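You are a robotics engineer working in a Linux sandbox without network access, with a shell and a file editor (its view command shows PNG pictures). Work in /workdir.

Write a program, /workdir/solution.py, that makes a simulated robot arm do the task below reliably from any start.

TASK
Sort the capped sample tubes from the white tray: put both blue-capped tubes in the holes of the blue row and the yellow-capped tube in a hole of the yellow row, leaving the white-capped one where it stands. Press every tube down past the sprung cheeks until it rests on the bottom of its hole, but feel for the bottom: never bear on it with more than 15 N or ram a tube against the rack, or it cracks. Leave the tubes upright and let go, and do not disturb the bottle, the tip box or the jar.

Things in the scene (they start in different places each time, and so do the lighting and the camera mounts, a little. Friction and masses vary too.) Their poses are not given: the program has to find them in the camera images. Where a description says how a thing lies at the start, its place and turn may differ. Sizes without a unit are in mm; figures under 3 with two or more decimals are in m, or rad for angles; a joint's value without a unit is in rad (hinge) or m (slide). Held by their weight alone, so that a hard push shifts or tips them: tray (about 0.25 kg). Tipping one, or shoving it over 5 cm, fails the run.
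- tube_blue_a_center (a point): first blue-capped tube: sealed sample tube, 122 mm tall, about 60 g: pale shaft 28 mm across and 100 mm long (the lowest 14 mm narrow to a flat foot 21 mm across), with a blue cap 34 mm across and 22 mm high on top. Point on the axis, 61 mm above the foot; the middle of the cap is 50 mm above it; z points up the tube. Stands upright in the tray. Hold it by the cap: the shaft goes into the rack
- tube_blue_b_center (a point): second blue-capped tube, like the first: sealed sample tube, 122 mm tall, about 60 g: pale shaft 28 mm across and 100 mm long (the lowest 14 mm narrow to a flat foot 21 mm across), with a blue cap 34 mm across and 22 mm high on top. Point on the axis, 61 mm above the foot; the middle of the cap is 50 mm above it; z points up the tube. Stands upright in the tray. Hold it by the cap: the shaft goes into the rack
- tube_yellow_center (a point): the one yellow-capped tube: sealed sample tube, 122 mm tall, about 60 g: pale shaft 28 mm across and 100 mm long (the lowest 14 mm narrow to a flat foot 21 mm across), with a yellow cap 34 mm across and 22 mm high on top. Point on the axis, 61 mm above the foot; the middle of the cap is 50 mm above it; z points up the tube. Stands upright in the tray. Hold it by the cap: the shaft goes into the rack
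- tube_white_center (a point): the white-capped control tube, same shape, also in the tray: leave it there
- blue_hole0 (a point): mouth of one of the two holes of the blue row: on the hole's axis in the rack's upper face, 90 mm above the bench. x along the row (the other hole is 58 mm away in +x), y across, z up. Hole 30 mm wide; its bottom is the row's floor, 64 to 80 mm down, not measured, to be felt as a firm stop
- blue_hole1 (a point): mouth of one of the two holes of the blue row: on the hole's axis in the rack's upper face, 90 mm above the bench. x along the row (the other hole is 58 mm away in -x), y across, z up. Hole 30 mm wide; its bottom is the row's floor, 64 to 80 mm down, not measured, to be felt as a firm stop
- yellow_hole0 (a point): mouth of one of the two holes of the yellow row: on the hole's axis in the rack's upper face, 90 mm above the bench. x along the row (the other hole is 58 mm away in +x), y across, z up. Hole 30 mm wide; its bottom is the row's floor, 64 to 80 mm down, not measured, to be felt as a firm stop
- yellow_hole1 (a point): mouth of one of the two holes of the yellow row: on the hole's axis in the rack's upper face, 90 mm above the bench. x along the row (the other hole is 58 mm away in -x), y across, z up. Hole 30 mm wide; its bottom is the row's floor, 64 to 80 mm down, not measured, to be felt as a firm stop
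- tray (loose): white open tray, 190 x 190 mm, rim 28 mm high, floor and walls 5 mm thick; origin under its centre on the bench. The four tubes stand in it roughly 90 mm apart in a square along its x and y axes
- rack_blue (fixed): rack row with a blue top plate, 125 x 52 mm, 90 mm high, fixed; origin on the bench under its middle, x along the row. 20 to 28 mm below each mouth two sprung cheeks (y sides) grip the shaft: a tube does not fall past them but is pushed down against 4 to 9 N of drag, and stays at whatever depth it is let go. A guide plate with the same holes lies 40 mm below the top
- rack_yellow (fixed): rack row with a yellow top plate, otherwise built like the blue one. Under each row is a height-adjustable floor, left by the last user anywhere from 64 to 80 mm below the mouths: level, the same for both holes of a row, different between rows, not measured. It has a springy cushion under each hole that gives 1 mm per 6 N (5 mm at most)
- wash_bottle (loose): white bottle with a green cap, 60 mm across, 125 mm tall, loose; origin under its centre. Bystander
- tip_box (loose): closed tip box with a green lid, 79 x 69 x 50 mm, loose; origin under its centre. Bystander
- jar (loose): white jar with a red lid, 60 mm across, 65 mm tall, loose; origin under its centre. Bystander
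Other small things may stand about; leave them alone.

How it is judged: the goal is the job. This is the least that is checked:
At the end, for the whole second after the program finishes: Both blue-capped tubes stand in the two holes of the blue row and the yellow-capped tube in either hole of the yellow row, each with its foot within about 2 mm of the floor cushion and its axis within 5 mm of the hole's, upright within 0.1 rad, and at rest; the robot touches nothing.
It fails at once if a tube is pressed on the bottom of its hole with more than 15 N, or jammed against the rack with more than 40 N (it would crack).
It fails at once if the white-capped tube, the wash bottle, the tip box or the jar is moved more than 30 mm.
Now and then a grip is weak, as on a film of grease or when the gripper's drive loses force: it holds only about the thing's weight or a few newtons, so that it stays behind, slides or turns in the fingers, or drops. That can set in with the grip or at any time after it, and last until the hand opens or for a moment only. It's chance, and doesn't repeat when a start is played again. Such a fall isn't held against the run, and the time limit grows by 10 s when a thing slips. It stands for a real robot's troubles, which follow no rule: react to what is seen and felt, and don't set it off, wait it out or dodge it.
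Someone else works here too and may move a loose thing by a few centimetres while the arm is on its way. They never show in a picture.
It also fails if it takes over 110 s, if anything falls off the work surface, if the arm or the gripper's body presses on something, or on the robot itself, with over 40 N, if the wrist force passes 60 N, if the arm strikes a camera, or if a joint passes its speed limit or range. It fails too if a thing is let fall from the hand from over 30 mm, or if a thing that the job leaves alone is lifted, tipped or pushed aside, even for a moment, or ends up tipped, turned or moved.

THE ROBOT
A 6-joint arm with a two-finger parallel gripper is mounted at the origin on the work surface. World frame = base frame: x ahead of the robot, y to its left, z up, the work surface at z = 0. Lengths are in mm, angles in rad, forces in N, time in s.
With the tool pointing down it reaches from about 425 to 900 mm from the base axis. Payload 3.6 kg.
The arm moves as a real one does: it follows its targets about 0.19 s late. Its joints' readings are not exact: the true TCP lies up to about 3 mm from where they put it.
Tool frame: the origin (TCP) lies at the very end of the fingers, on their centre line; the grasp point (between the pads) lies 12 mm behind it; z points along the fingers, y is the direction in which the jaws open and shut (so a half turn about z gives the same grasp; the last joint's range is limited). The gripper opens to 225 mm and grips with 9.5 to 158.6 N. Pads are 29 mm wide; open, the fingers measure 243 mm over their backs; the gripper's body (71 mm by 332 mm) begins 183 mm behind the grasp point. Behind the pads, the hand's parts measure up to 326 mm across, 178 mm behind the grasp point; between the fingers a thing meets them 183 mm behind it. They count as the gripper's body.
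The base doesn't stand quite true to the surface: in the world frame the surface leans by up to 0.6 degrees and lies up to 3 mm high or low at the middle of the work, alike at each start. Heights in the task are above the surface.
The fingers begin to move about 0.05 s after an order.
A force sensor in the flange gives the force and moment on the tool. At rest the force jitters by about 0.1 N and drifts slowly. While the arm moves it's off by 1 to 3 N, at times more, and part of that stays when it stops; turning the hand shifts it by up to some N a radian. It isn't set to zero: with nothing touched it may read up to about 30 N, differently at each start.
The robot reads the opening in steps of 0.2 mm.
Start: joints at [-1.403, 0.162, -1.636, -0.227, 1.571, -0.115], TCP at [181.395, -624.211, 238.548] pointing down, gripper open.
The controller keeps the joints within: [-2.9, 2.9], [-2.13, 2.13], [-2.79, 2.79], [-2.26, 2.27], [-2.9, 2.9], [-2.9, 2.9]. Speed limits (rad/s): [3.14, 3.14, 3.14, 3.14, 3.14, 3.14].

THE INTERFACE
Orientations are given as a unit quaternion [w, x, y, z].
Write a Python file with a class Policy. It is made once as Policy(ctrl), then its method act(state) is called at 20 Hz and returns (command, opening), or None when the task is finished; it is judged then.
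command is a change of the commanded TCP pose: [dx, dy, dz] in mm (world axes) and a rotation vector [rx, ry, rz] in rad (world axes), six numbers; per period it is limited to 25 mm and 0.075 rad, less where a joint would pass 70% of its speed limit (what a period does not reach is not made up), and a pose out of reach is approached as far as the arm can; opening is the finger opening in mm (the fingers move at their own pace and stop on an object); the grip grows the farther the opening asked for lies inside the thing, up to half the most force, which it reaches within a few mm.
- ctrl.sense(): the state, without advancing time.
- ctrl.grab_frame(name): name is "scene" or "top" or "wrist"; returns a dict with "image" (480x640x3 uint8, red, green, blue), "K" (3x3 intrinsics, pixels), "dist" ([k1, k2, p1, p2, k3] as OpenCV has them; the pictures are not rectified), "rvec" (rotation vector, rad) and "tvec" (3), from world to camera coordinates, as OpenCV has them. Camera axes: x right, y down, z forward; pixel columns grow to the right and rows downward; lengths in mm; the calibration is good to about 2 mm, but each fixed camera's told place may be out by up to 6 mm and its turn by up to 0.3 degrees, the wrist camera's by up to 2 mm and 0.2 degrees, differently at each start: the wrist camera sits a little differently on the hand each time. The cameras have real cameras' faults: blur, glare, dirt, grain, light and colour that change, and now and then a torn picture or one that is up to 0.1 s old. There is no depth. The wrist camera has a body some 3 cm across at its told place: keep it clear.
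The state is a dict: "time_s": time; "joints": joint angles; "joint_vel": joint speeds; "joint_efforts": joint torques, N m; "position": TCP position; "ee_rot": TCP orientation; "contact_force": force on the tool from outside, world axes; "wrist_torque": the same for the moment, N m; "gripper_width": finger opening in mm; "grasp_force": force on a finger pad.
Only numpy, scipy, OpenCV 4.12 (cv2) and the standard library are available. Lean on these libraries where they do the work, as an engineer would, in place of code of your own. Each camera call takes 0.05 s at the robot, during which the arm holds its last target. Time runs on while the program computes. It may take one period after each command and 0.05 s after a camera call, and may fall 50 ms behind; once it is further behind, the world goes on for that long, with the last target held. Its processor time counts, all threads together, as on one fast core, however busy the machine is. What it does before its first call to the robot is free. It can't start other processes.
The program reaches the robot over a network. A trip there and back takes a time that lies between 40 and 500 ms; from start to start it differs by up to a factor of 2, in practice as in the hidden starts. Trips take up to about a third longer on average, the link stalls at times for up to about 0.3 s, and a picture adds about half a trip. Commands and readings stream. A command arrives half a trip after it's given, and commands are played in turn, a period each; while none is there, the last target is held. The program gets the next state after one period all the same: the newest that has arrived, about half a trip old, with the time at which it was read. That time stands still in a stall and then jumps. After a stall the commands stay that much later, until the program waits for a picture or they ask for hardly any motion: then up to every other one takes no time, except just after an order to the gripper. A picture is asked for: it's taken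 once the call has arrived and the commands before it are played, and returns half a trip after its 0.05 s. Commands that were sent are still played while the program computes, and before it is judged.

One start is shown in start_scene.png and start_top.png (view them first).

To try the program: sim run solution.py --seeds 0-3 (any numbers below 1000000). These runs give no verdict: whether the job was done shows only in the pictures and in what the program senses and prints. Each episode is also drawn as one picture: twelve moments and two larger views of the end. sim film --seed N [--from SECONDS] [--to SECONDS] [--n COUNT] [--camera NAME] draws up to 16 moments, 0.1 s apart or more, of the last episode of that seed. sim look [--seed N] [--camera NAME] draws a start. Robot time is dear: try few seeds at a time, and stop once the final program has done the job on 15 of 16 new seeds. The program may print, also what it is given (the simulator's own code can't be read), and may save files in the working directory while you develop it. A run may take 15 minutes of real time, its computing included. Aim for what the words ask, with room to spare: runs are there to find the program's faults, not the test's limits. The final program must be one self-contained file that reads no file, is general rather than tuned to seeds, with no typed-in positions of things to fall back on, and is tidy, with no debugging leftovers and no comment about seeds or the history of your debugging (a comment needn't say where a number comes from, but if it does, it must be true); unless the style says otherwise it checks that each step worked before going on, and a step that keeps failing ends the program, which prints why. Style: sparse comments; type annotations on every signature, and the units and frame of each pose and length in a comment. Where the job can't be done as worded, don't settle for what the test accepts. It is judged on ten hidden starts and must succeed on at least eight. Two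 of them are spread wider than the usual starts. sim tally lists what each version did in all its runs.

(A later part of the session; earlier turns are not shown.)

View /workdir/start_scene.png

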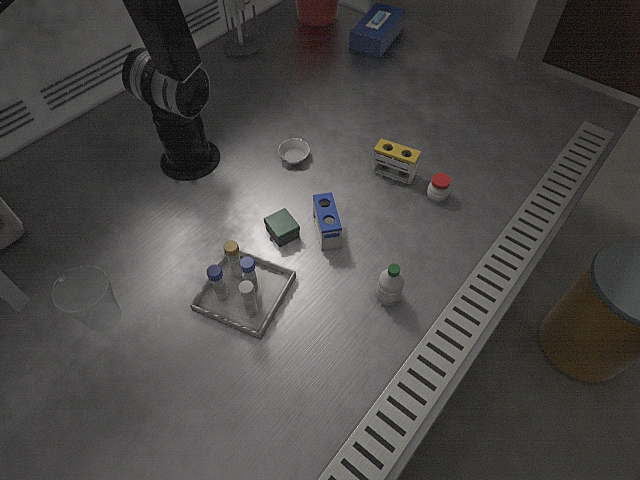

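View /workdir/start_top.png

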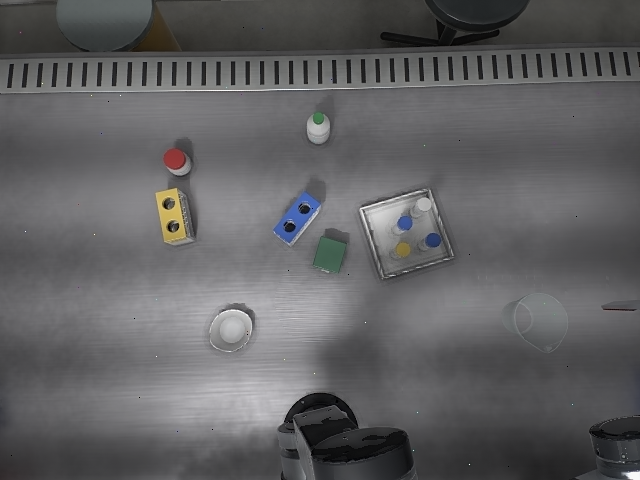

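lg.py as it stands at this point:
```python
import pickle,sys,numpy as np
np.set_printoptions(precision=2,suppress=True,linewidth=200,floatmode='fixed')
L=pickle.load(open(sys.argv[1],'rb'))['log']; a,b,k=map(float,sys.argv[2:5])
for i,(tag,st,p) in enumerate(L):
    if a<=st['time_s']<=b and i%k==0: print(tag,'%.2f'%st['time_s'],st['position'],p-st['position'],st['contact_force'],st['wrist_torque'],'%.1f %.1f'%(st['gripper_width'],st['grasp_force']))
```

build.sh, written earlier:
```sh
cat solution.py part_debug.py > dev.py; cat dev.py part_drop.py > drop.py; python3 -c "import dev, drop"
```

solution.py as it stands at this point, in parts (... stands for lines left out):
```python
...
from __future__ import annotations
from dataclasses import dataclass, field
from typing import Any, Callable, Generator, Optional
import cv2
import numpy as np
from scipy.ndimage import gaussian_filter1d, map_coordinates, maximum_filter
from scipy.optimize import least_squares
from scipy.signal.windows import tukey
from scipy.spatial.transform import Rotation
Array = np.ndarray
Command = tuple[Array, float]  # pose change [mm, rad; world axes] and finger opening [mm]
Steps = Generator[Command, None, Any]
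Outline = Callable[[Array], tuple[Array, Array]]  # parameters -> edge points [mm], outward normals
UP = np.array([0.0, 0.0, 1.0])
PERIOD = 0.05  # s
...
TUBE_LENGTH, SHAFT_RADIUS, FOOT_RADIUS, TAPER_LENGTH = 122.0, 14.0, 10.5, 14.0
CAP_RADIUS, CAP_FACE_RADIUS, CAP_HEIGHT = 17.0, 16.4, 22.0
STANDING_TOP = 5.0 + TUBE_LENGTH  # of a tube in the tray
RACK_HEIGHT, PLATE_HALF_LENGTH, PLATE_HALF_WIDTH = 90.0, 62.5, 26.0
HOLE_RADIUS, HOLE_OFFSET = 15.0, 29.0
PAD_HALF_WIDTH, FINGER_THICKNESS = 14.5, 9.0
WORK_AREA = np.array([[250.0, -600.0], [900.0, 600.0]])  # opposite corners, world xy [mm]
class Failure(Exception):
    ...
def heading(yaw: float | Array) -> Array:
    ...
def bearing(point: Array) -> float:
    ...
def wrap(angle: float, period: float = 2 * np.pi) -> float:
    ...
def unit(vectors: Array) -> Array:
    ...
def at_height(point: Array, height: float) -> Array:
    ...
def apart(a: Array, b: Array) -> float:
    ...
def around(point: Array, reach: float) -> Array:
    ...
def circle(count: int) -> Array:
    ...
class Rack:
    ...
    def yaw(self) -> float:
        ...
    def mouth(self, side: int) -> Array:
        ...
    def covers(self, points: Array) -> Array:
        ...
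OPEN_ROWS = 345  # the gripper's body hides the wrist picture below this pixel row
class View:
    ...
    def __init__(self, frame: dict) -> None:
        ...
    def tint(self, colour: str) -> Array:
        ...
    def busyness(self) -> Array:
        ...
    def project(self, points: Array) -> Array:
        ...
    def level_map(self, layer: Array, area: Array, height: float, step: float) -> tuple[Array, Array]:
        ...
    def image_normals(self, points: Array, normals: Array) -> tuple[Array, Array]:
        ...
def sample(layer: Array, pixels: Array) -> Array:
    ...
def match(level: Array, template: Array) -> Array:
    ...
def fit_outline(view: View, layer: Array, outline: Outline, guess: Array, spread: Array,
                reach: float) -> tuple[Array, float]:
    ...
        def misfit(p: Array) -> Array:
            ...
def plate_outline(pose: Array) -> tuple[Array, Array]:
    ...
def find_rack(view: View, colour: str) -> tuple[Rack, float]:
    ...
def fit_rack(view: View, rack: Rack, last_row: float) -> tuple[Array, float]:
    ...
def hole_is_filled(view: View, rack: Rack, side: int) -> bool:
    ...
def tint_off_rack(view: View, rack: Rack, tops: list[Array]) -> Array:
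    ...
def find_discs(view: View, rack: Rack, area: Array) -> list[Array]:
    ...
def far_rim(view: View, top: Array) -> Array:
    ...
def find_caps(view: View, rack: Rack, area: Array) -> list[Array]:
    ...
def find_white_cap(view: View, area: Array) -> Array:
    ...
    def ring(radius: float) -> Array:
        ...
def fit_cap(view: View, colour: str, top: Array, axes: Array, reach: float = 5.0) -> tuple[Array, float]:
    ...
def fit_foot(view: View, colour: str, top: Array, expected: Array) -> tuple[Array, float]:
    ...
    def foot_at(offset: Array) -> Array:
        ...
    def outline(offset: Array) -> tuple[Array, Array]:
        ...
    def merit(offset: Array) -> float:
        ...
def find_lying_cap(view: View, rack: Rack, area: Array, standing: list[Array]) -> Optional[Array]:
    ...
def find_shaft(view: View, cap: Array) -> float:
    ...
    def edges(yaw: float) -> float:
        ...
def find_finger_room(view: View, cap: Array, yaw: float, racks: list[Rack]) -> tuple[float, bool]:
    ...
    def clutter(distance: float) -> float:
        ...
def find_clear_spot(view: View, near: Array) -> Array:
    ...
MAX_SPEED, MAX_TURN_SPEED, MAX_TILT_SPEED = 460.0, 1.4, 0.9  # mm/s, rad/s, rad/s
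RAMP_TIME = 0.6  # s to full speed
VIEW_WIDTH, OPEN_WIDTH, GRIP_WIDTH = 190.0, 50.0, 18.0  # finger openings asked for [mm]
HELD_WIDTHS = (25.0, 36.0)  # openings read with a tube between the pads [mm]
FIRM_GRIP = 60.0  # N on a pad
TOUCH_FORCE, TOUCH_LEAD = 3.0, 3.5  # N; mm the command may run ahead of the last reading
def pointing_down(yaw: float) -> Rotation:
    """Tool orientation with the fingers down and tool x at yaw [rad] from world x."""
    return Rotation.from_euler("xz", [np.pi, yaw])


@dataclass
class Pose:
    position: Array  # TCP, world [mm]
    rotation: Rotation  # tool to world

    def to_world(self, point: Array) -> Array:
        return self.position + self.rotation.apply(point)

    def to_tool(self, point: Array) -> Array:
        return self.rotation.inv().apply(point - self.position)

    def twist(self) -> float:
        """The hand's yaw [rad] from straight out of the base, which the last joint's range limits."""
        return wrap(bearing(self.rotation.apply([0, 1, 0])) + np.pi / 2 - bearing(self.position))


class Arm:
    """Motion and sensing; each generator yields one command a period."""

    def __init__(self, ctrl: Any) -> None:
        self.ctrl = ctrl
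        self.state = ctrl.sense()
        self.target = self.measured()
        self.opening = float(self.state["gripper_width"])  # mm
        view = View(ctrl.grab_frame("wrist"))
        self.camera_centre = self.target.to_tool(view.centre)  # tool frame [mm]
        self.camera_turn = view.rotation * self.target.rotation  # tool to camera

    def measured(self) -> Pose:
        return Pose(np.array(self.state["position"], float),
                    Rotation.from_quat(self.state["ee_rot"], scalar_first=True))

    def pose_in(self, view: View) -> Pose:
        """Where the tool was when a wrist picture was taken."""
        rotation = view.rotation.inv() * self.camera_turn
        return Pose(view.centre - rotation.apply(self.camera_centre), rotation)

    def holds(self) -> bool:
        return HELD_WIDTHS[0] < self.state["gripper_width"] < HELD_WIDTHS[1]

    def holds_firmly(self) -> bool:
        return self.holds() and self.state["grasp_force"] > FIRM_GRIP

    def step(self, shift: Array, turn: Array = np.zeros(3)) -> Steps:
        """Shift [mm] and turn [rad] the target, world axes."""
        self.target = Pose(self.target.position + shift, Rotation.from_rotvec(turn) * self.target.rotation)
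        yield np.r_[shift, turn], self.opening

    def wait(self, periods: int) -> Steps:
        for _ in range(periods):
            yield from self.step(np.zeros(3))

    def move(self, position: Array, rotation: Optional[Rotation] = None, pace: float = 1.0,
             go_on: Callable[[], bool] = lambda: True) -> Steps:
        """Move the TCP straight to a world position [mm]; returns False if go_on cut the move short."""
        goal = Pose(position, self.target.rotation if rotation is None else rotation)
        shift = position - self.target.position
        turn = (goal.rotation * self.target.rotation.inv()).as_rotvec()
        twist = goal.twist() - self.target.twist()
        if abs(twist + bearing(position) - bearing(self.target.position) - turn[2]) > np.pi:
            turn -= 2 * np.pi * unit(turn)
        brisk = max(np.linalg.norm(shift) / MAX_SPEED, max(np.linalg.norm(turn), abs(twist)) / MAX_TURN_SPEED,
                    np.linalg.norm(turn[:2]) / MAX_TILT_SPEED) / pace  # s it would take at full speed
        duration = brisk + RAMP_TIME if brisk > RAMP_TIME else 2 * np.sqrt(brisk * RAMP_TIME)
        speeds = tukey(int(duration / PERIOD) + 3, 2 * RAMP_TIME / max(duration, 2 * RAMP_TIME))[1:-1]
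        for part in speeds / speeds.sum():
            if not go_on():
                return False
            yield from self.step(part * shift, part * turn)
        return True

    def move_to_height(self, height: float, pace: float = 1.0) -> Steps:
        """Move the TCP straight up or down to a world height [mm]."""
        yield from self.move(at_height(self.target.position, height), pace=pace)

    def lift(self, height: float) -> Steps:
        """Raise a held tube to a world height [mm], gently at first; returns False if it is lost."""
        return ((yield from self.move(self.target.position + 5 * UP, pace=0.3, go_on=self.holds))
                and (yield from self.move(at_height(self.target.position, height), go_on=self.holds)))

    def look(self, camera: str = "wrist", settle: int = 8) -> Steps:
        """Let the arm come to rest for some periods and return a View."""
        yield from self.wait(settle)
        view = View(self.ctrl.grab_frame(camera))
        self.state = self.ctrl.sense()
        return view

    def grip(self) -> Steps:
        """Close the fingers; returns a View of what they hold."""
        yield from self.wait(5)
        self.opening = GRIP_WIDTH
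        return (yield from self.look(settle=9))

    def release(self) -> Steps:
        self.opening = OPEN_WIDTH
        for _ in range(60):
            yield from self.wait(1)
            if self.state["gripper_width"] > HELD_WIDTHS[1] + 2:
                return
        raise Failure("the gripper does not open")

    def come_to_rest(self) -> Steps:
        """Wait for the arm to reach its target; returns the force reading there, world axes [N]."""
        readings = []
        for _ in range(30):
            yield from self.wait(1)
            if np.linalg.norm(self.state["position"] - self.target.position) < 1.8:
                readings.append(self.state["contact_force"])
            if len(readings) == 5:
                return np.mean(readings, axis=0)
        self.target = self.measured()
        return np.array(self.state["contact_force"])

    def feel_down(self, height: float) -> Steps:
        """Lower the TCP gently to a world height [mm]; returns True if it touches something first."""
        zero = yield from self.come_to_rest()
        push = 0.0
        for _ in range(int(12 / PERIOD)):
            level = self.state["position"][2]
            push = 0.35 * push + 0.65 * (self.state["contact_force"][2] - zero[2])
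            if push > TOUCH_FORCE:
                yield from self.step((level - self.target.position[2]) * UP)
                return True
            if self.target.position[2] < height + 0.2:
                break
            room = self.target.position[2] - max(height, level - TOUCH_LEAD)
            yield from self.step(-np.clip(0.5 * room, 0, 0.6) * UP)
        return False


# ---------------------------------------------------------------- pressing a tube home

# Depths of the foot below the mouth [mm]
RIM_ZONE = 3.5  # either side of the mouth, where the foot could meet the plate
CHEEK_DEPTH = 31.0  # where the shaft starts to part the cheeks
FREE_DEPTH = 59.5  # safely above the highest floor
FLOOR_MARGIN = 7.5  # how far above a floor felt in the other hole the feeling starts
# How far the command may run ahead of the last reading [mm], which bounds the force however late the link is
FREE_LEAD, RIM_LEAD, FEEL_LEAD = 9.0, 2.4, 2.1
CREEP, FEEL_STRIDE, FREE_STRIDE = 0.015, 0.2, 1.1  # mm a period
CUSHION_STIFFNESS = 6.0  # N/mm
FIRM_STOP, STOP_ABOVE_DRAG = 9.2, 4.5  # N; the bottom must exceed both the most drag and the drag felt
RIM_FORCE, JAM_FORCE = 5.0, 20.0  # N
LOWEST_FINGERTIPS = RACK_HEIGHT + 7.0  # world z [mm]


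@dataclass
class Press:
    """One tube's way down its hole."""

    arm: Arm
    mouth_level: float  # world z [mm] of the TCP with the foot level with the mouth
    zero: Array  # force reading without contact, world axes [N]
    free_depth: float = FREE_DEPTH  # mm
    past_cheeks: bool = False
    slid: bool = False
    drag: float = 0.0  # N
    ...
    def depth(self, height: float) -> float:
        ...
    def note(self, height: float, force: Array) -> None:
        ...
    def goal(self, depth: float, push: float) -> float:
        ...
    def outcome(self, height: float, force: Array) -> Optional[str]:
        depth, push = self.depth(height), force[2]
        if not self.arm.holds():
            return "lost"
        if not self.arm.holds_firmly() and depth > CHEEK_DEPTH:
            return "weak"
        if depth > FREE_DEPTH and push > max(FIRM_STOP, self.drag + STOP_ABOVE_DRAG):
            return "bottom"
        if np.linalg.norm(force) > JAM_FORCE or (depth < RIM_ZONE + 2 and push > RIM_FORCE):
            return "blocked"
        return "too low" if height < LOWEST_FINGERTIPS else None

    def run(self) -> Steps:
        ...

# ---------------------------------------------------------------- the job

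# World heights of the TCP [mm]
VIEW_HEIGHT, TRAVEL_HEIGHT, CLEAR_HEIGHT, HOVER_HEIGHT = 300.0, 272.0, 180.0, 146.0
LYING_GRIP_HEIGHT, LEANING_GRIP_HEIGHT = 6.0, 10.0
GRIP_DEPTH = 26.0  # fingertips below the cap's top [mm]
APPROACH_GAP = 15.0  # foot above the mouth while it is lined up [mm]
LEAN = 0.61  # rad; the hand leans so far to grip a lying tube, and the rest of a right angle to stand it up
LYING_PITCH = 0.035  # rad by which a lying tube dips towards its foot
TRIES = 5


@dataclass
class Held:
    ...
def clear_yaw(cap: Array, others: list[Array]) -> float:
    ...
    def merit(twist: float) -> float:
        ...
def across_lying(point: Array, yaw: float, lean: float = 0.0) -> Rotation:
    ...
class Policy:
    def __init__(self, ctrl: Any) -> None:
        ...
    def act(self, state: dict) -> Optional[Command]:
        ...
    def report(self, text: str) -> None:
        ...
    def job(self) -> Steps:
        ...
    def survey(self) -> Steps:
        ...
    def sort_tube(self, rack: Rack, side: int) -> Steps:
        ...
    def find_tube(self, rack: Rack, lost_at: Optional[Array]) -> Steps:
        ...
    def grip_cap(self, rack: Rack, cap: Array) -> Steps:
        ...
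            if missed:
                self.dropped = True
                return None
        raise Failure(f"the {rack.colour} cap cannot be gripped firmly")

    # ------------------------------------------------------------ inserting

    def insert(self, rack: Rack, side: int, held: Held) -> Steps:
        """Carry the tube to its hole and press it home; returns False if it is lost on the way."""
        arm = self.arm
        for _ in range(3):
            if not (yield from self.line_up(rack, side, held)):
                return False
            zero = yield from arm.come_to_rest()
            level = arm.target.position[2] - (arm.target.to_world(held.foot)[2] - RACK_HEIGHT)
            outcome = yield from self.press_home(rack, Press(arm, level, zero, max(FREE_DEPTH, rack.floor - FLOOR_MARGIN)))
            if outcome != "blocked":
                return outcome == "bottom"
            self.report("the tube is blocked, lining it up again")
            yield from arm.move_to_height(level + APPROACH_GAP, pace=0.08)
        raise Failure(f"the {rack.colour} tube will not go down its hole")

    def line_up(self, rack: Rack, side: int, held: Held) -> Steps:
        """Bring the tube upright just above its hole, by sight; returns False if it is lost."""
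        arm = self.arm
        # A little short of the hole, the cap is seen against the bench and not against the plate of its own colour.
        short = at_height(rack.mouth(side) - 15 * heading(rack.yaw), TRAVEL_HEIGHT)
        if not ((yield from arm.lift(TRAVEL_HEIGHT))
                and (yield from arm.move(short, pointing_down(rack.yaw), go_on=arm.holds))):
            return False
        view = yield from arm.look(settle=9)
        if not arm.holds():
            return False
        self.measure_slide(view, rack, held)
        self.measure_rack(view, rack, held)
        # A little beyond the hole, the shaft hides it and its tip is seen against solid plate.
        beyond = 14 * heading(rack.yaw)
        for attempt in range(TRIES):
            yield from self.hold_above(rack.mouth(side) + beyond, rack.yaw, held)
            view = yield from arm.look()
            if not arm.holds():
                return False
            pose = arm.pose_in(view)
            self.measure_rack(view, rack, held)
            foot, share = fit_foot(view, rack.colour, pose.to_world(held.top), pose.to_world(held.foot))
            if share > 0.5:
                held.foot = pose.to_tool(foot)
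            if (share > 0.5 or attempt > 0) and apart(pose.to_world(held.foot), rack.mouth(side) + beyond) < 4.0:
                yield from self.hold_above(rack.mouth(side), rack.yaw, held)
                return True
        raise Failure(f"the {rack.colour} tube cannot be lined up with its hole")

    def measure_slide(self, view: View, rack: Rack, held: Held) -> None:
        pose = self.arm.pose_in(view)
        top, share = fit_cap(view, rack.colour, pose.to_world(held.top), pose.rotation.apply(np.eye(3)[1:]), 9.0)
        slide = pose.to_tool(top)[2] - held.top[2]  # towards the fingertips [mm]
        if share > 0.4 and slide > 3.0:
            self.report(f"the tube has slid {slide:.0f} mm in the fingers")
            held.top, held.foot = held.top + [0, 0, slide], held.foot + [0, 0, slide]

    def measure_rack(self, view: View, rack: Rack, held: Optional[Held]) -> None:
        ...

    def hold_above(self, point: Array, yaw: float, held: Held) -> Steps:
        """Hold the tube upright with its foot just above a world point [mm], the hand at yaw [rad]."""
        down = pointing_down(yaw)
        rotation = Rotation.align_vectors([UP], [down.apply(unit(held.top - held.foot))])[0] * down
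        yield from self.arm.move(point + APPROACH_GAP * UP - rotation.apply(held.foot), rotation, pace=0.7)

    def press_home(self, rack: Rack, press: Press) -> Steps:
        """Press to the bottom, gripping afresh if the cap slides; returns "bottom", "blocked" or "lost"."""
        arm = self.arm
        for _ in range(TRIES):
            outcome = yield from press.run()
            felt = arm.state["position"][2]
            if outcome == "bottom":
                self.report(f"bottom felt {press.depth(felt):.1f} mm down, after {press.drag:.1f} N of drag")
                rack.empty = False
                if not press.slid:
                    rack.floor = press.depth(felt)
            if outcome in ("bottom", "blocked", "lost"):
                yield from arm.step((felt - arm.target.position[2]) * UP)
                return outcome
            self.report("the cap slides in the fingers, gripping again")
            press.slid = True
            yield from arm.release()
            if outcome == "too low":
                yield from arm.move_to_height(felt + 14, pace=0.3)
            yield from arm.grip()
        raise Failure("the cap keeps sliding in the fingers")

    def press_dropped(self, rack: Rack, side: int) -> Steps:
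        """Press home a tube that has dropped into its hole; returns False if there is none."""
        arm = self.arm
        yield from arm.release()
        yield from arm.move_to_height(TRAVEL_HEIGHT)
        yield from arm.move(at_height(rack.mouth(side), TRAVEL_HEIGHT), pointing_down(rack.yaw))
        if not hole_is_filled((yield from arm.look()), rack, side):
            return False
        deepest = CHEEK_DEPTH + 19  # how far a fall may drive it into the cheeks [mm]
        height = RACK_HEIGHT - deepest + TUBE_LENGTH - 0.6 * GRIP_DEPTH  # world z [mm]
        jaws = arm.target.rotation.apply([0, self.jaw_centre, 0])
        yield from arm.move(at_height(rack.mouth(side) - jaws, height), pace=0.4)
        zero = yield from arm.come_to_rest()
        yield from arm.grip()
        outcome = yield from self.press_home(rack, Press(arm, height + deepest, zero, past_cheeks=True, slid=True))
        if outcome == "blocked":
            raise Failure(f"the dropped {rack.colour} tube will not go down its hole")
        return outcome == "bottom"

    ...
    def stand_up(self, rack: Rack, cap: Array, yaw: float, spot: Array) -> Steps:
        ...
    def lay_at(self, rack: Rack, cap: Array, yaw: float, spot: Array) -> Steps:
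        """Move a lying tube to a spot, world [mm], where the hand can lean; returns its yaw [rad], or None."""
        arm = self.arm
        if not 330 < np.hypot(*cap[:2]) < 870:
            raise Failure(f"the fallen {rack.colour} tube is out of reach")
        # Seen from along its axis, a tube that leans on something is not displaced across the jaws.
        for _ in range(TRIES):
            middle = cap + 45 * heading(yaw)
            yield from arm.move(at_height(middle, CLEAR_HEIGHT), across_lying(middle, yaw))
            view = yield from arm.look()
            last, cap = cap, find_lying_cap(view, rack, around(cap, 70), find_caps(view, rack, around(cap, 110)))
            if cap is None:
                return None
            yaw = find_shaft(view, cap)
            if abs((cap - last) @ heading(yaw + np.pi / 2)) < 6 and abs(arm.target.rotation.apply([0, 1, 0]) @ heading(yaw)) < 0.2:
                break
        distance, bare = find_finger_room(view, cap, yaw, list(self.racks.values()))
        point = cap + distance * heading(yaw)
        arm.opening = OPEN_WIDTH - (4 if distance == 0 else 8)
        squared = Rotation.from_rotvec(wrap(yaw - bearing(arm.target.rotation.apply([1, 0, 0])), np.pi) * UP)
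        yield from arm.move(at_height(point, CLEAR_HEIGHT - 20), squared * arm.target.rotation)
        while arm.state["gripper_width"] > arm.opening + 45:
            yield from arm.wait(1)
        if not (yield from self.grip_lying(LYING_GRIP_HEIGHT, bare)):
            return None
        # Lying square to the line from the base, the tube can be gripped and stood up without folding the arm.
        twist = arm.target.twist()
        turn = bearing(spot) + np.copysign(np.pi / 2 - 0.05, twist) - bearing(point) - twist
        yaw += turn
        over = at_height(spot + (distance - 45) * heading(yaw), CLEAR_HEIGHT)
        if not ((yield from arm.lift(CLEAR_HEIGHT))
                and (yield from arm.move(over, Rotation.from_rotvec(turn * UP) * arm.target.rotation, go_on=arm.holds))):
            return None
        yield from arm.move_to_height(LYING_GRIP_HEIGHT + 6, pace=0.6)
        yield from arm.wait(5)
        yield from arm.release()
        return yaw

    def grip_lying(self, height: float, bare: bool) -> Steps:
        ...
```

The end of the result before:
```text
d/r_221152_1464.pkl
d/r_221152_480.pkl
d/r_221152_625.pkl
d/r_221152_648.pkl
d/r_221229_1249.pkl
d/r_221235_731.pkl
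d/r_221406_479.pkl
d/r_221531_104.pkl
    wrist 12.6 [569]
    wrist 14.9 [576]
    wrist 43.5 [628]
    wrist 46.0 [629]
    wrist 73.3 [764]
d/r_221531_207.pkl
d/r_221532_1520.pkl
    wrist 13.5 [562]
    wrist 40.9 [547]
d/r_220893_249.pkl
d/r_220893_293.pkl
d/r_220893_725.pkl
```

```bash
cd /workdir && cp solution.py v2.py && python3 - <<'E'
s=open('solution.py').read()
def rep(a,b):
    global s
    assert s.count(a)==1,(s.count(a),a)
    s=s.replace(a,b)
rep('''    def move(self, position: Array, rotation''','''    def wait_for_fingers(self, narrowest: float, widest: float) -> Steps:
        """Wait until the opening lies between two widths [mm]."""
        for _ in range(60):
            yield from self.wait(1)
            if narrowest < self.state["gripper_width"] < widest:
                return
        raise Failure("the fingers do not follow their order")

    def move(self, position: Array, rotation''')
rep('''        self.opening = OPEN_WIDTH
        for _ in range(60):
            yield from self.wait(1)
            if self.state["gripper_width"] > HELD_WIDTHS[1] + 2:
                return
        raise Failure("the gripper does not open")
''','''        self.opening = OPEN_WIDTH
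        yield from self.wait_for_fingers(HELD_WIDTHS[1] + 2, np.inf)
''')
rep('''        while arm.state["gripper_width"] > arm.opening + 45:
            yield from arm.wait(1)
''','''        yield from arm.wait_for_fingers(0.0, arm.opening + 45)
''')
rep('''            if abs((cap - last) @ heading(yaw + np.pi / 2)) < 6 and abs(arm.target.rotation.apply([0, 1, 0]) @ heading(yaw)) < 0.2:
''','''            jaws = arm.target.rotation.apply([0, 1, 0])
            if abs((cap - last) @ heading(yaw + np.pi / 2)) < 6 and abs(jaws @ heading(yaw)) < 0.2:
''')
rep('''        if not ((yield from arm.lift(CLEAR_HEIGHT))
                and (yield from arm.move(over, Rotation.from_rotvec(turn * UP) * arm.target.rotation, go_on=arm.holds))):
''','''        turned = Rotation.from_rotvec(turn * UP) * arm.target.rotation
        if not ((yield from arm.lift(CLEAR_HEIGHT)) and (yield from arm.move(over, turned, go_on=arm.holds))):
''')
rep('''APPROACH_GAP = 15.0  # foot above the mouth while it is lined up [mm]''',
    '''APPROACH_GAP = 24.0  # foot above the mouth while it is lined up [mm]; a tube that slides farther is out of the hand''')
rep('''    slid: bool = False
    drag''','''    slid: bool = False  # the cap was gripped afresh, so the depth may be less than reckoned
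    askew: bool = False  # it may have been gripped leaning, and then wedges in the guide plate
    drag''')
rep('''        if depth > FREE_DEPTH and push > max(FIRM_STOP, self.drag + STOP_ABOVE_DRAG):
            return "bottom"
''','''        if self.askew and push > FIRM_STOP:
            return "stop"
        if depth > FREE_DEPTH and push > max(FIRM_STOP, self.drag + STOP_ABOVE_DRAG):
            return "stop"
''')
a=s.index('    def insert(self'); b=s.index('    def measure_slide')
s=s[:a]+'''    def insert(self, rack: Rack, side: int, held: Held) -> Steps:
        """Carry the tube to its hole and press it home; returns False if it is lost on the way."""
        arm = self.arm
        for _ in range(TRIES):
            outcome = yield from self.line_up(rack, side, held)
            if outcome == "ready":
                zero = yield from arm.come_to_rest()
                level = arm.target.position[2] - (arm.target.to_world(held.foot)[2] - RACK_HEIGHT)
                press = Press(arm, level, zero, max(FREE_DEPTH, rack.floor - FLOOR_MARGIN))
                outcome = yield from self.press_home(rack, press)
                if outcome == "blocked":
                    yield from arm.move_to_height(level + 10, pace=0.08)
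            if outcome in ("bottom", "lost"):
                return outcome == "bottom"
            self.report(f"the tube is {outcome}, lining it up again")
        raise Failure(f"the {rack.colour} tube will not go down its hole")

    def line_up(self, rack: Rack, side: int, held: Held) -> Steps:
        """Bring the tube upright just above its hole, by sight; returns "ready", "unsteady" or "lost"."""
        arm = self.arm
        # A little short of the hole, the cap is seen against the bench and not against the plate of its own colour.
        short = at_height(rack.mouth(side) - 15 * heading(rack.yaw), TRAVEL_HEIGHT)
        if not ((yield from arm.lift(TRAVEL_HEIGHT))
                and (yield from arm.move(short, pointing_down(rack.yaw), go_on=arm.holds))):
            return "lost"
        view = yield from arm.look(settle=9)
        if not arm.holds():
            return "lost"
        width = arm.state["gripper_width"]
        self.measure_slide(view, rack, held)
        self.measure_rack(view, rack, held)
        # A little beyond the hole, the shaft hides it and its tip is seen against solid plate.
        beyond = 16 * heading(rack.yaw)
        for attempt in range(TRIES):
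            yield from self.hold_above(rack.mouth(side) + beyond, rack.yaw, held)
            view = yield from arm.look()
            if abs(arm.state["gripper_width"] - width) > 0.3:
                return "unsteady" if arm.holds() else "lost"
            pose = arm.pose_in(view)
            self.measure_rack(view, rack, held)
            foot, share = fit_foot(view, rack.colour, pose.to_world(held.top), pose.to_world(held.foot))
            if share > 0.5:
                held.foot = pose.to_tool(foot)
            if (share > 0.5 or attempt > 0) and apart(pose.to_world(held.foot), rack.mouth(side) + beyond) < 4.0:
                yield from self.hold_above(rack.mouth(side), rack.yaw, held)
                return "ready"
        return "unsteady"

'''+s[b:]
rep("pose.rotation.apply(np.eye(3)[1:]), 9.0)","pose.rotation.apply(np.eye(3)[1:]), 12.0)")
a=s.index('    def press_home(self'); b=s.index('    def press_dropped')
s=s[:a]+'''    def press_home(self, rack: Rack, press: Press) -> Steps:
        """Press to the bottom, gripping afresh if the cap slides; returns "bottom", "blocked" or "lost"."""
        arm = self.arm
        last_stop = np.inf  # world z of the TCP [mm]
        for _ in range(2 * TRIES):
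            outcome = yield from press.run()
            felt = arm.state["position"][2]
            yield from arm.step((felt - arm.target.position[2]) * UP)
            if outcome in ("blocked", "lost"):
                return outcome
            # After a slide, a stop is the bottom only if letting the tube straighten does not get it any deeper.
            if outcome == "stop" and (not press.slid or abs(felt - last_stop) < 2.0):
                self.report(f"bottom felt {press.depth(felt):.1f} mm down, after {press.drag:.1f} N of drag")
                rack.empty = False
                if not press.slid:
                    rack.floor = press.depth(felt)
                return "bottom"
            if outcome == "stop":
                self.report(f"stop felt {press.depth(felt):.1f} mm down, gripping again to check it")
                last_stop = felt
            else:
                self.report("the cap slides in the fingers, gripping again")
            press.slid, press.askew = True, last_stop == np.inf
            yield from arm.release()
            if outcome == "too low":
                yield from arm.move_to_height(felt + 14, pace=0.3)
            yield from arm.grip()
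        raise Failure("the cap keeps sliding in the fingers")

'''+s[b:]
rep('''        outcome = yield from self.press_home(rack, Press(arm, height + deepest, zero, past_cheeks=True, slid=True))
''','''        press = Press(arm, height + deepest, zero, past_cheeks=True, slid=True, askew=True)
        outcome = yield from self.press_home(rack, press)
''')
open('solution.py','w').write(s)
E
awk 'length>120{print FILENAME": "FNR}' solution.py; sh build.sh
```

```bash
cd /workdir && python3 - <<'E'
s=open('solution.py').read()
a='''            yield from arm.step((felt - arm.target.position[2]) * UP)
            if outcome in ("blocked", "lost"):
'''
b='''            if outcome in ("stop", "blocked", "lost"):
                yield from arm.step((felt - arm.target.position[2]) * UP)
            if outcome in ("blocked", "lost"):
'''
assert a in s; open('solution.py','w').write(s.replace(a,b))
E
cat > part_weak.py <<'E'

# Test rig: reports a weak grip for one press, so that the in-hole regrip is exercised.
_P2=Policy
class Policy(_P2):
    n=0; fake=False
    def press_home(s,rack,press):
        s.n+=1; s.fake=s.n in (1,3)
        return (yield from super().press_home(rack,press))
    def act(s,st):
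        if s.arm.opening>GRIP_WIDTH: s.fake=False
        if s.fake: st=dict(st,grasp_force=25.)
        return super().act(st)
E
echo 'cat dev.py part_weak.py > weakrig.py' >> build.sh; sh build.sh; sim run weakrig.py --seeds 26-27
```

```text
seed 26: ran (103.62 s, 0.17 s of it while the program computed)
  peaks (forces smoothed over 0.04 s; joint_speed as a share of its limit): {'wrist_N': 19.57, 'joint_speed': 0.37}
  printed:
     18.8 s  the cap slides in the fingers, gripping again
     30.9 s  stop felt 83.5 mm down, gripping again to check it
     32.4 s  the cap slides in the fingers, gripping again
     37.4 s  bottom felt 83.6 mm down, after 3.7 N of drag
     38.7 s  blue tube seated
     67.3 s  bottom felt 82.0 mm down, after 3.9 N of drag
     68.7 s  blue tube seated
     87.3 s  the cap slides in the fingers, gripping again
     96.7 s  stop felt 77.2 mm down, gripping again to check it
    100.7 s  bottom felt 77.7 mm down, after 3.7 N of drag
    102.1 s  yellow tube seated
    102.1 s  all three tubes are seated
    /workdir/d/r_221980_633.pkl
seed 27: stopped at 110.01 s: out of time (110.01 s, 0.28 s of it while the program computed)
  peaks (forces smoothed over 0.04 s; joint_speed as a share of its limit): {'wrist_N': 17.7, 'joint_speed': 0.45}
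  printed:
     20.5 s  the cap slides in the fingers, gripping again
     33.6 s  stop felt 85.8 mm down, gripping again to check it
     41.3 s  stop felt 88.6 mm down, gripping again to check it
     46.0 s  the cap slides in the fingers, gripping again
     54.4 s  stop felt 76.3 mm down, gripping again to check it
     59.1 s  bottom felt 76.2 mm down, after 3.1 N of drag
     60.4 s  blue tube seated
     90.6 s  bottom felt 83.9 mm down, after 2.7 N of drag
     92.1 s  blue tube seated
seed 26 drawn, picture: /workdir/pics/film_28_26.png
seed 27 drawn, picture: /workdir/pics/film_28_27.png
2 run
```

```bash
cd /workdir && ls -t d | head -3; f=$(ls -t d/r_* | grep -v 221980_633 | head -1); python3 an.py $f pg g.png | head -70; python3 an.py d/r_221980_633.pkl pg g2.png | head -60
```

View /workdir/g.png

View /workdir/g2.png

```text
r_221980_633.pkl
r_221979_331.pkl
r_221531_104.pkl
0.2 /find_tube/move
2.4 /find_tube/look
2.7 /find_tube/move
4.9 /grip_cap/look
5.3 /grip_cap/move
5.9 /grip_cap/move_to_height/move
6.6 /grip_cap/grip
6.8 /grip_cap/grip/look
7.3 /insert/line_up/lift/move
8.9 /insert/line_up/move
11.0 /insert/line_up/look
11.5 /insert/line_up/hold_above/move
12.6 /insert/line_up/look
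13.0 /insert/line_up/hold_above/move
13.9 /insert/come_to_rest
14.6 /insert/press_home/press_home/run
20.5 /insert/press_home/press_home/release/wait_for_fingers
20.9 /insert/press_home/press_home/grip
21.2 /insert/press_home/press_home/grip/look
21.6 /insert/press_home/press_home/run
33.6 /insert/press_home/press_home
33.6 /insert/press_home/press_home/release/wait_for_fingers
34.0 /insert/press_home/press_home/grip
34.2 /insert/press_home/press_home/grip/look
34.7 /insert/press_home/press_home/run
41.3 /insert/press_home/press_home
41.3 /insert/press_home/press_home/release/wait_for_fingers
41.7 /insert/press_home/press_home/grip
42.0 /insert/press_home/press_home/grip/look
42.4 /insert/press_home/press_home/run
46.0 /insert/press_home/press_home/release/wait_for_fingers
46.4 /insert/press_home/press_home/move_to_height/move
46.9 /insert/press_home/press_home/grip
47.2 /insert/press_home/press_home/grip/look
47.6 /insert/press_home/press_home/run
54.3 /insert/press_home/press_home
54.4 /insert/press_home/press_home/release/wait_for_fingers
54.8 /insert/press_home/press_home/grip
55.0 /insert/press_home/press_home/grip/look
55.5 /insert/press_home/press_home/run
59.1 /insert/press_home/press_home
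59.1 /release/wait_for_fingers
59.5 /move_to_height/move
60.4 /find_tube/move
62.2 /find_tube/look
62.5 /find_tube/move
63.8 /grip_cap/look
64.2 /grip_cap/move
64.7 /grip_cap/move_to_height/move
65.4 /grip_cap/grip
65.7 /grip_cap/grip/look
66.1 /insert/line_up/lift/move
67.8 /insert/line_up/move
69.6 /insert/line_up/look
70.0 /insert/line_up/hold_above/move
71.1 /insert/line_up/look
71.5 /insert/line_up/hold_above/move
72.3 /insert/come_to_rest
73.0 /insert/press_home/press_home/run
90.5 /insert/press_home/press_home
90.6 /release/wait_for_fingers
91.2 /move_to_height/move
92.1 /find_tube/move
93.8 /find_tube/look
94.1 /find_tube/move
95.4 /grip_cap/look
95.8 /grip_cap/move
96.4 /grip_cap/move_to_height/move
97.1 /grip_cap/grip
97.4 /grip_cap/grip/look
0.3 /find_tube/move
2.4 /find_tube/look
2.7 /find_tube/move
4.0 /grip_cap/look
4.4 /grip_cap/move
5.0 /grip_cap/move_to_height/move
5.6 /grip_cap/grip
5.9 /grip_cap/grip/look
6.3 /insert/line_up/lift/move
8.0 /insert/line_up/move
9.4 /insert/line_up/look
9.8 /insert/line_up/hold_above/move
10.9 /insert/line_up/look
11.3 /insert/line_up/hold_above/move
12.1 /insert/come_to_rest
13.0 /insert/press_home/press_home/run
18.8 /insert/press_home/press_home/release/wait_for_fingers
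19.2 /insert/press_home/press_home/grip
19.5 /insert/press_home/press_home/grip/look
19.9 /insert/press_home/press_home/run
30.8 /insert/press_home/press_home
30.9 /insert/press_home/press_home/release/wait_for_fingers
31.3 /insert/press_home/press_home/grip
31.6 /insert/press_home/press_home/grip/look
32.0 /insert/press_home/press_home/release/wait_for_fingers
32.7 /insert/press_home/press_home/grip
33.0 /insert/press_home/press_home/grip/look
33.4 /insert/press_home/press_home/run
37.4 /insert/press_home/press_home
37.4 /release/wait_for_fingers
37.8 /move_to_height/move
38.7 /find_tube/move
40.2 /find_tube/look
40.5 /find_tube/move
41.9 /grip_cap/look
42.3 /grip_cap/move
42.8 /grip_cap/move_to_height/move
43.5 /grip_cap/grip
43.7 /grip_cap/grip/look
44.2 /insert/line_up/lift/move
45.8 /insert/line_up/move
47.2 /insert/line_up/look
47.7 /insert/line_up/hold_above/move
48.8 /insert/line_up/look
49.3 /insert/line_up/hold_above/move
50.0 /insert/come_to_rest
50.9 /insert/press_home/press_home/run
67.2 /insert/press_home/press_home
67.3 /release/wait_for_fingers
67.7 /move_to_height/move
68.7 /find_tube/move
70.0 /find_tube/look
70.3 /find_tube/move
71.9 /grip_cap/look
72.3 /grip_cap/move
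72.7 /grip_cap/move_to_height/move
73.6 /grip_cap/grip
73.8 /grip_cap/grip/look
74.3 /insert/line_up/lift/move
76.0 /insert/line_up/move
```

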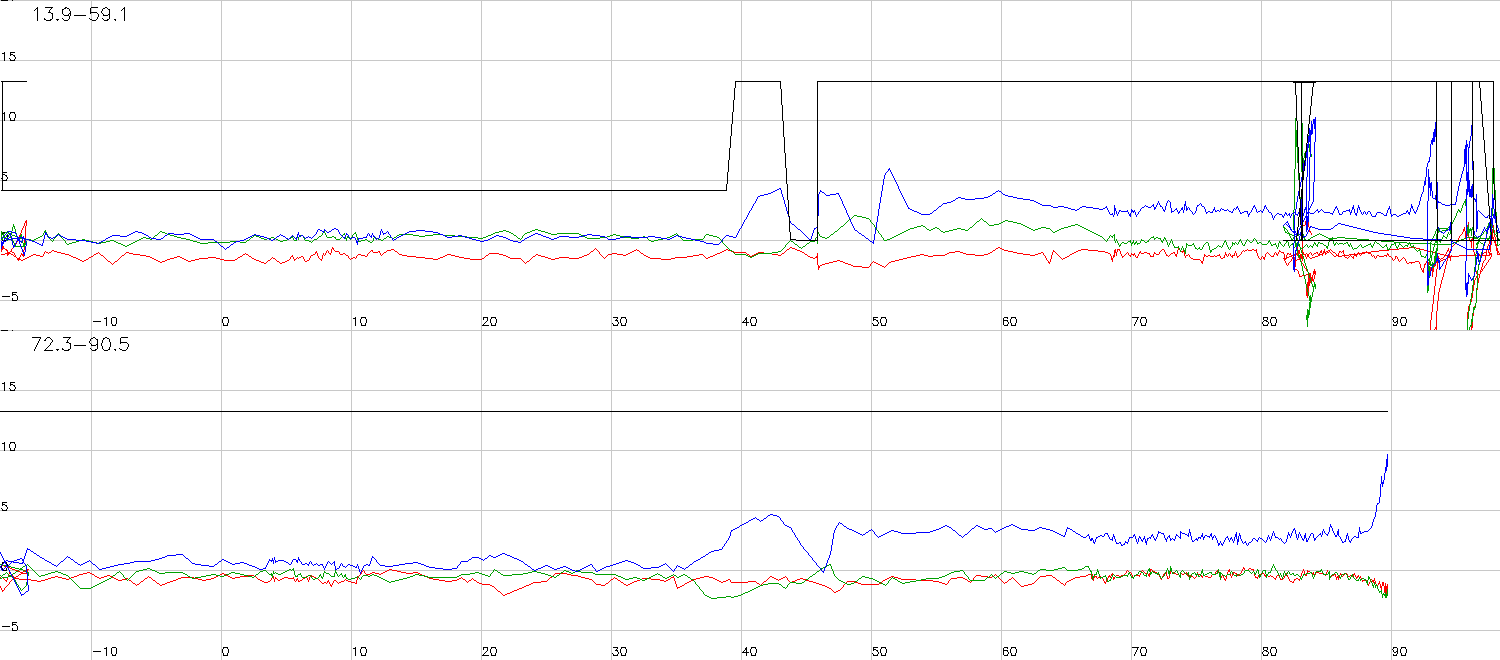

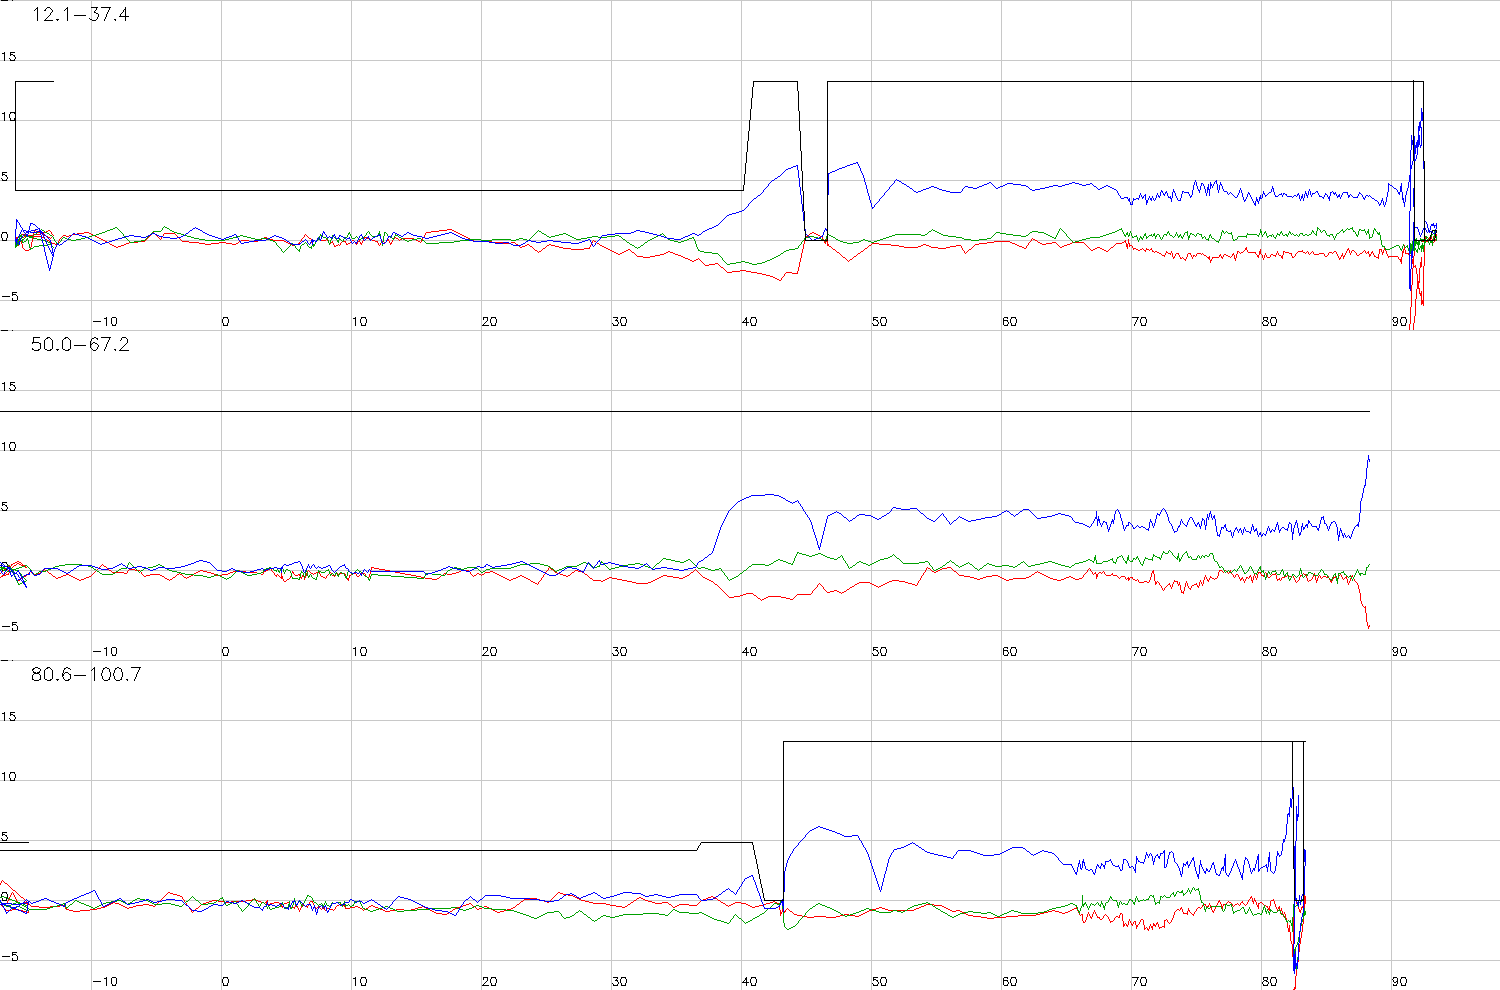

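```bash
cd /workdir && python3 lg.py d/r_221979_331.pkl 32 42 3 | sed 's/.insert.press_home.press_home//' | cut -c1-200; python3 an.py d/r_221979_331.pkl n | grep -E "fit_foot|fit_cap|fit_rack" | head -20
```

```text
/run 32.10 [434.98 323.08 102.51] [-0.08  0.27 -1.92] [-5.25  1.73  5.66] [-0.09  0.20  0.00] 32.5 79.3
/run 32.26 [434.99 323.08 102.04] [-0.11  0.26 -1.87] [-5.26  1.40  6.20] [-0.20  0.23  0.00] 32.5 79.3
/run 32.41 [435.09 323.13 101.69] [-0.24  0.18 -1.69] [-5.42  0.77  8.09] [-0.42  0.33 -0.02] 32.5 79.2
/run 32.56 [435.17 323.17 101.41] [-0.35  0.11 -1.48] [-5.28  0.52  9.74] [-0.58  0.40 -0.01] 32.5 79.2
/run 32.69 [435.27 323.22 101.20] [-0.49  0.00 -1.31] [-6.20  0.17 10.91] [-0.73  0.56 -0.00] 32.5 79.2
/run 32.83 [435.32 323.24 101.05] [-0.59 -0.08 -1.21] [-5.77  0.13 11.53] [-0.78  0.48 -0.02] 32.5 79.2
/run 32.92 [435.33 323.25 101.01] [-0.65 -0.16 -1.21] [-5.87 -0.09 11.72] [-0.77  0.49 -0.01] 32.5 79.2
/run 33.14 [435.33 323.24 100.96] [-0.70 -0.22 -1.21] [-5.76  0.20 12.17] [-0.82  0.44 -0.01] 32.5 79.2
/run 33.32 [435.31 323.24 100.93] [-0.72 -0.27 -1.22] [-5.53  0.31 11.77] [-0.74  0.40 -0.00] 32.5 79.2
/run 33.45 [435.28 323.23 100.87] [-0.71 -0.30 -1.21] [-5.08  0.91 12.02] [-0.49  0.30 -0.00] 32.5 79.2
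/release/wait_for_fingers 33.61 [435.28 323.22 100.84] [-0.73 -0.31  0.01] [-5.26  0.61 12.97] [-0.61  0.33 -0.00] 32.5 79.2
/release/wait_for_fingers 33.73 [435.24 323.21 100.79] [-0.68 -0.30  0.06] [-5.15  1.53 12.41] [-0.40  0.24 -0.00] 32.5 79.2
/release/wait_for_fingers 33.89 [435.24 323.21 100.78] [-0.69 -0.29  0.07] [-5.21  0.51 12.00] [-0.53  0.25 -0.00] 32.7 31.4
/grip 34.04 [435.15 323.19 100.70] [-0.59 -0.27  0.16] [-4.60  1.89  4.88] [ 0.16  0.12 -0.00] 46.9 0.0
/grip 34.20 [435.13 323.17 100.67] [-0.57 -0.26  0.18] [-4.77  2.31  4.40] [ 0.18  0.13 -0.00] 50.0 0.0
/grip/look 34.34 [434.23 322.67 100.04] [0.33 0.25 0.81] [-4.69  2.43  3.91] [0.16 0.17 0.00] 50.0 0.0
/grip/look 34.51 [433.80 322.43  99.75] [0.76 0.49 1.11] [-4.45  2.66  4.00] [0.15 0.16 0.01] 50.0 0.0
/grip/look 34.67 [433.61 322.33  99.62] [0.94 0.58 1.24] [-4.70  2.85  4.01] [ 0.34  0.15 -0.00] 34.4 0.5
/run 35.17 [433.69 322.38 100.56] [ 0.87  0.53 -0.30] [-5.18  3.11  1.44] [ 0.37  0.33 -0.00] 32.2 79.3
/run 35.32 [433.72 322.40 100.66] [ 0.84  0.52 -1.00] [-4.97  2.57  1.94] [0.34 0.38 0.00] 32.2 79.3
/run 35.48 [433.72 322.40 100.67] [ 0.83  0.52 -1.62] [-5.23  2.91  1.70] [ 0.34  0.37 -0.01] 32.2 79.3
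/run 35.63 [433.73 322.40 100.68] [ 0.83  0.52 -2.03] [-4.91  2.91  2.03] [0.34 0.38 0.01] 32.2 79.3
/run 35.77 [433.73 322.40 100.68] [ 0.82  0.52 -2.10] [-4.98  3.17  1.79] [ 0.34  0.37 -0.01] 32.2 79.3
/run 35.92 [434.37 322.65 101.09] [ 0.11  0.28 -2.55] [-9.07  2.26  1.05] [ 0.16  1.86 -0.05] 32.2 79.3
/run 36.08 [434.79 322.87 101.36] [-0.53  0.03 -2.87] [-12.39  -0.15   0.05] [-0.83  3.09 -0.09] 32.2 79.2
/run 36.23 [434.87 322.91 101.41] [-0.84 -0.08 -2.97] [-13.00  -0.48   0.38] [-1.07  3.33 -0.08] 32.2 79.2
/run 36.38 [434.89 322.92 101.43] [-1.09 -0.17 -3.03] [-13.54  -0.95  -0.14] [-1.16  3.43 -0.10] 32.2 79.2
/run 36.52 [434.91 322.93 101.44] [-1.33 -0.26 -3.09] [-13.38  -0.96  -0.61] [-1.22  3.50 -0.08] 32.2 79.2
/run 36.66 [434.96 322.95 101.47] [-1.60 -0.37 -3.16] [-13.78  -1.17   0.22] [-1.36  3.67 -0.09] 32.2 79.2
/run 36.83 [434.96 322.96 101.44] [-1.83 -0.46 -3.17] [-14.64  -2.02   4.91] [-1.50  3.96 -0.11] 32.2 79.2
/run 36.98 [434.97 322.97 101.39] [-2.06 -0.56 -3.18] [-15.61  -1.73   7.83] [-1.55  4.13 -0.10] 32.2 79.2
/run 37.12 [434.96 322.97 101.35] [-2.28 -0.65 -3.18] [-14.99  -1.30   9.06] [-1.35  4.10 -0.10] 32.2 79.2
/run 37.28 [434.89 322.95 101.23] [-2.44 -0.68 -3.10] [-13.54   0.30   6.87] [-0.68  3.52 -0.06] 32.2 79.2
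/run 37.44 [434.82 322.92 101.12] [-2.60 -0.70 -3.04] [-12.85   0.96   7.63] [-0.48  3.26 -0.06] 32.2 79.2
/run 37.53 [434.76 322.88 101.04] [-2.78 -0.70 -3.00] [-12.15   1.12   6.76] [-0.33  3.01 -0.05] 32.2 79.2
/run 37.53 [434.76 322.88 101.04] [-3.02 -0.74 -3.05] [-12.15   1.12   6.76] [-0.33  3.01 -0.05] 32.2 79.2
/run 37.88 [434.59 322.79 100.79] [-3.09 -0.66 -2.84] [-10.80   2.22   7.17] [ 0.03  2.41 -0.04] 32.2 79.2
/run 37.99 [434.51 322.74 100.71] [-3.22 -0.61 -2.80] [-9.03  2.40  6.09] [ 0.28  2.00 -0.02] 32.2 79.2
/run 38.19 [433.94 322.38  99.93] [-2.73 -0.22 -2.07] [-4.97  3.14  6.03] [ 0.54  0.40 -0.01] 32.2 79.2
/run 38.34 [433.14 321.93  99.07] [-1.93  0.25 -1.68] [-3.37  4.72  7.50] [ 0.96 -0.30  0.02] 32.2 79.2
/run 38.48 [432.72 321.70  98.64] [-1.47  0.55 -1.45] [-2.33  5.33  9.38] [ 1.27 -0.58  0.03] 32.2 79.2
/run 38.62 [432.62 321.65  98.51] [-1.33  0.69 -1.36] [-2.72  5.63 10.10] [ 1.34 -0.51  0.03] 32.2 79.2
/run 38.77 [432.68 321.67  98.47] [-1.35  0.76 -1.37] [-3.23  4.73 11.46] [ 0.87 -0.25  0.03] 32.2 79.2
/run 38.92 [432.69 321.67  98.43] [-1.33  0.82 -1.37] [-3.02  4.30 10.54] [ 0.83 -0.27  0.02] 32.2 79.2
/run 39.06 [432.71 321.68  98.44] [-1.33  0.85 -1.42] [-3.45  4.02 10.09] [ 0.77 -0.20  0.02] 32.2 79.2
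/run 39.18 [432.72 321.69  98.44] [-1.33  0.88 -1.48] [-3.43  4.37  9.40] [ 0.74 -0.14  0.01] 32.2 79.2
/run 39.39 [432.75 321.70  98.46] [-1.34  0.91 -1.54] [-3.45  4.16  9.06] [ 0.76 -0.17  0.03] 32.2 79.2
/run 39.52 [432.66 321.77  98.47] [-1.23  0.87 -1.60] [-2.34  4.05  8.10] [ 0.69 -0.58  0.02] 32.2 79.2
/run 39.67 [432.48 321.92  98.45] [-0.99  0.74 -1.62] [-1.50  2.93 10.50] [ 0.46 -0.91  0.04] 32.2 79.2
/run 39.83 [432.24 322.00  98.28] [-0.72  0.68 -1.50] [-2.43  2.86 10.25] [ 0.25 -0.67  0.02] 32.2 79.2
/run 39.98 [432.25 322.02  98.28] [-0.67  0.66 -1.55] [-2.23  2.67 10.19] [ 0.24 -0.70  0.02] 32.2 79.2
/run 40.12 [432.26 322.04  98.29] [-0.64  0.66 -1.60] [-2.05  2.99 10.19] [ 0.25 -0.66  0.02] 32.2 79.2
/run 40.24 [432.27 322.04  98.30] [-0.61  0.66 -1.65] [-2.34  2.83  9.66] [ 0.28 -0.64  0.03] 32.2 79.2
/run 40.40 [432.29 322.06  98.31] [-0.59  0.66 -1.71] [-2.45  2.99  8.87] [ 0.26 -0.60  0.00] 32.2 79.2
/run 40.58 [432.31 322.07  98.32] [-0.58  0.66 -1.77] [-2.60  2.57  8.64] [ 0.28 -0.56  0.02] 32.2 79.2
/run 40.71 [432.31 322.07  98.33] [-0.56  0.66 -1.81] [-2.85  2.73  8.46] [ 0.25 -0.54  0.03] 32.2 79.2
/run 40.88 [432.33 322.08  98.33] [-0.55  0.66 -1.87] [-2.47  2.89  7.75] [ 0.24 -0.51  0.02] 32.2 79.2
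/run 41.01 [432.37 322.11  98.32] [-0.57  0.64 -1.90] [-2.95  3.53 10.42] [ 0.30 -0.39  0.02] 32.2 79.2
/run 41.19 [432.49 322.18  98.09] [-0.68  0.58 -1.71] [-3.30  2.88 12.05] [ 0.17 -0.21  0.01] 32.2 79.2
/release/wait_for_fingers 41.33 [432.53 322.20  98.06] [-0.72  0.56  0.01] [-3.86  3.06 12.50] [ 0.16 -0.11  0.01] 32.2 79.2
/release/wait_for_fingers 41.48 [432.55 322.22  98.02] [-0.74  0.54  0.05] [-3.27  3.25 12.10] [ 0.28 -0.21  0.02] 32.2 79.2
/release/wait_for_fingers 41.64 [432.48 322.18  97.93] [-0.67  0.57  0.14] [-2.98  3.20  5.63] [ 0.39 -0.06  0.02] 33.2 0.3
/grip 41.77 [432.48 322.18  97.93] [-0.67  0.57  0.14] [-4.09  2.81  4.23] [0.18 0.15 0.00] 46.2 0.0
/grip 41.92 [431.46 321.87  97.31] [0.34 0.88 0.76] [-4.71  1.93  3.67] [0.15 0.18 0.00] 49.8 0.0
3 wrist 5.7 fit_cap (array([ 482.15, -170.07,  127.  ]), 1.0)
4 wrist 7.7 fit_cap (array([ 485.15, -172.31,  127.  ]), 0.9333333333333333)
5 wrist 11.9 fit_cap (array([420.49, 312.38, 298.17]), 1.0)
5 wrist 11.9 fit_rack (array([463.46, 320.15,  -0.02]), 0.8804347826086957)
6 wrist 13.5 fit_rack (array([463.63, 320.01,  -0.02]), 0.8888888888888888)
6 wrist 13.5 fit_foot (array([450.69, 323.11, 115.15]), 1.0)
13 wrist 64.5 fit_cap (array([ 426.3, -209.1,  127. ]), 1.0)
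14 wrist 66.6 fit_cap (array([ 426.13, -208.75,  127.  ]), 1.0)
15 wrist 70.4 fit_cap (array([476.52, 316.51, 298.02]), 1.0)
16 wrist 71.9 fit_foot (array([509.65, 318.49, 115.25]), 1.0)
18 wrist 96.3 fit_cap (array([ 489.74, -240.37,  127.  ]), 1.0)
19 wrist 98.2 fit_cap (array([ 489.43, -240.75,  127.  ]), 0.5333333333333333)
20 wrist 101.5 fit_cap (array([432.21,  21.91, 299.27]), 0.7333333333333333)
20 wrist 101.5 fit_rack (array([471.99,   8.78,  -0.42]), 0.9550561797752809)
21 wrist 103.1 fit_rack (array([473.22,   8.11,  -0.42]), 0.8333333333333334)
21 wrist 103.1 fit_foot (array([459.73,  14.3 , 114.97]), 1.0)
```

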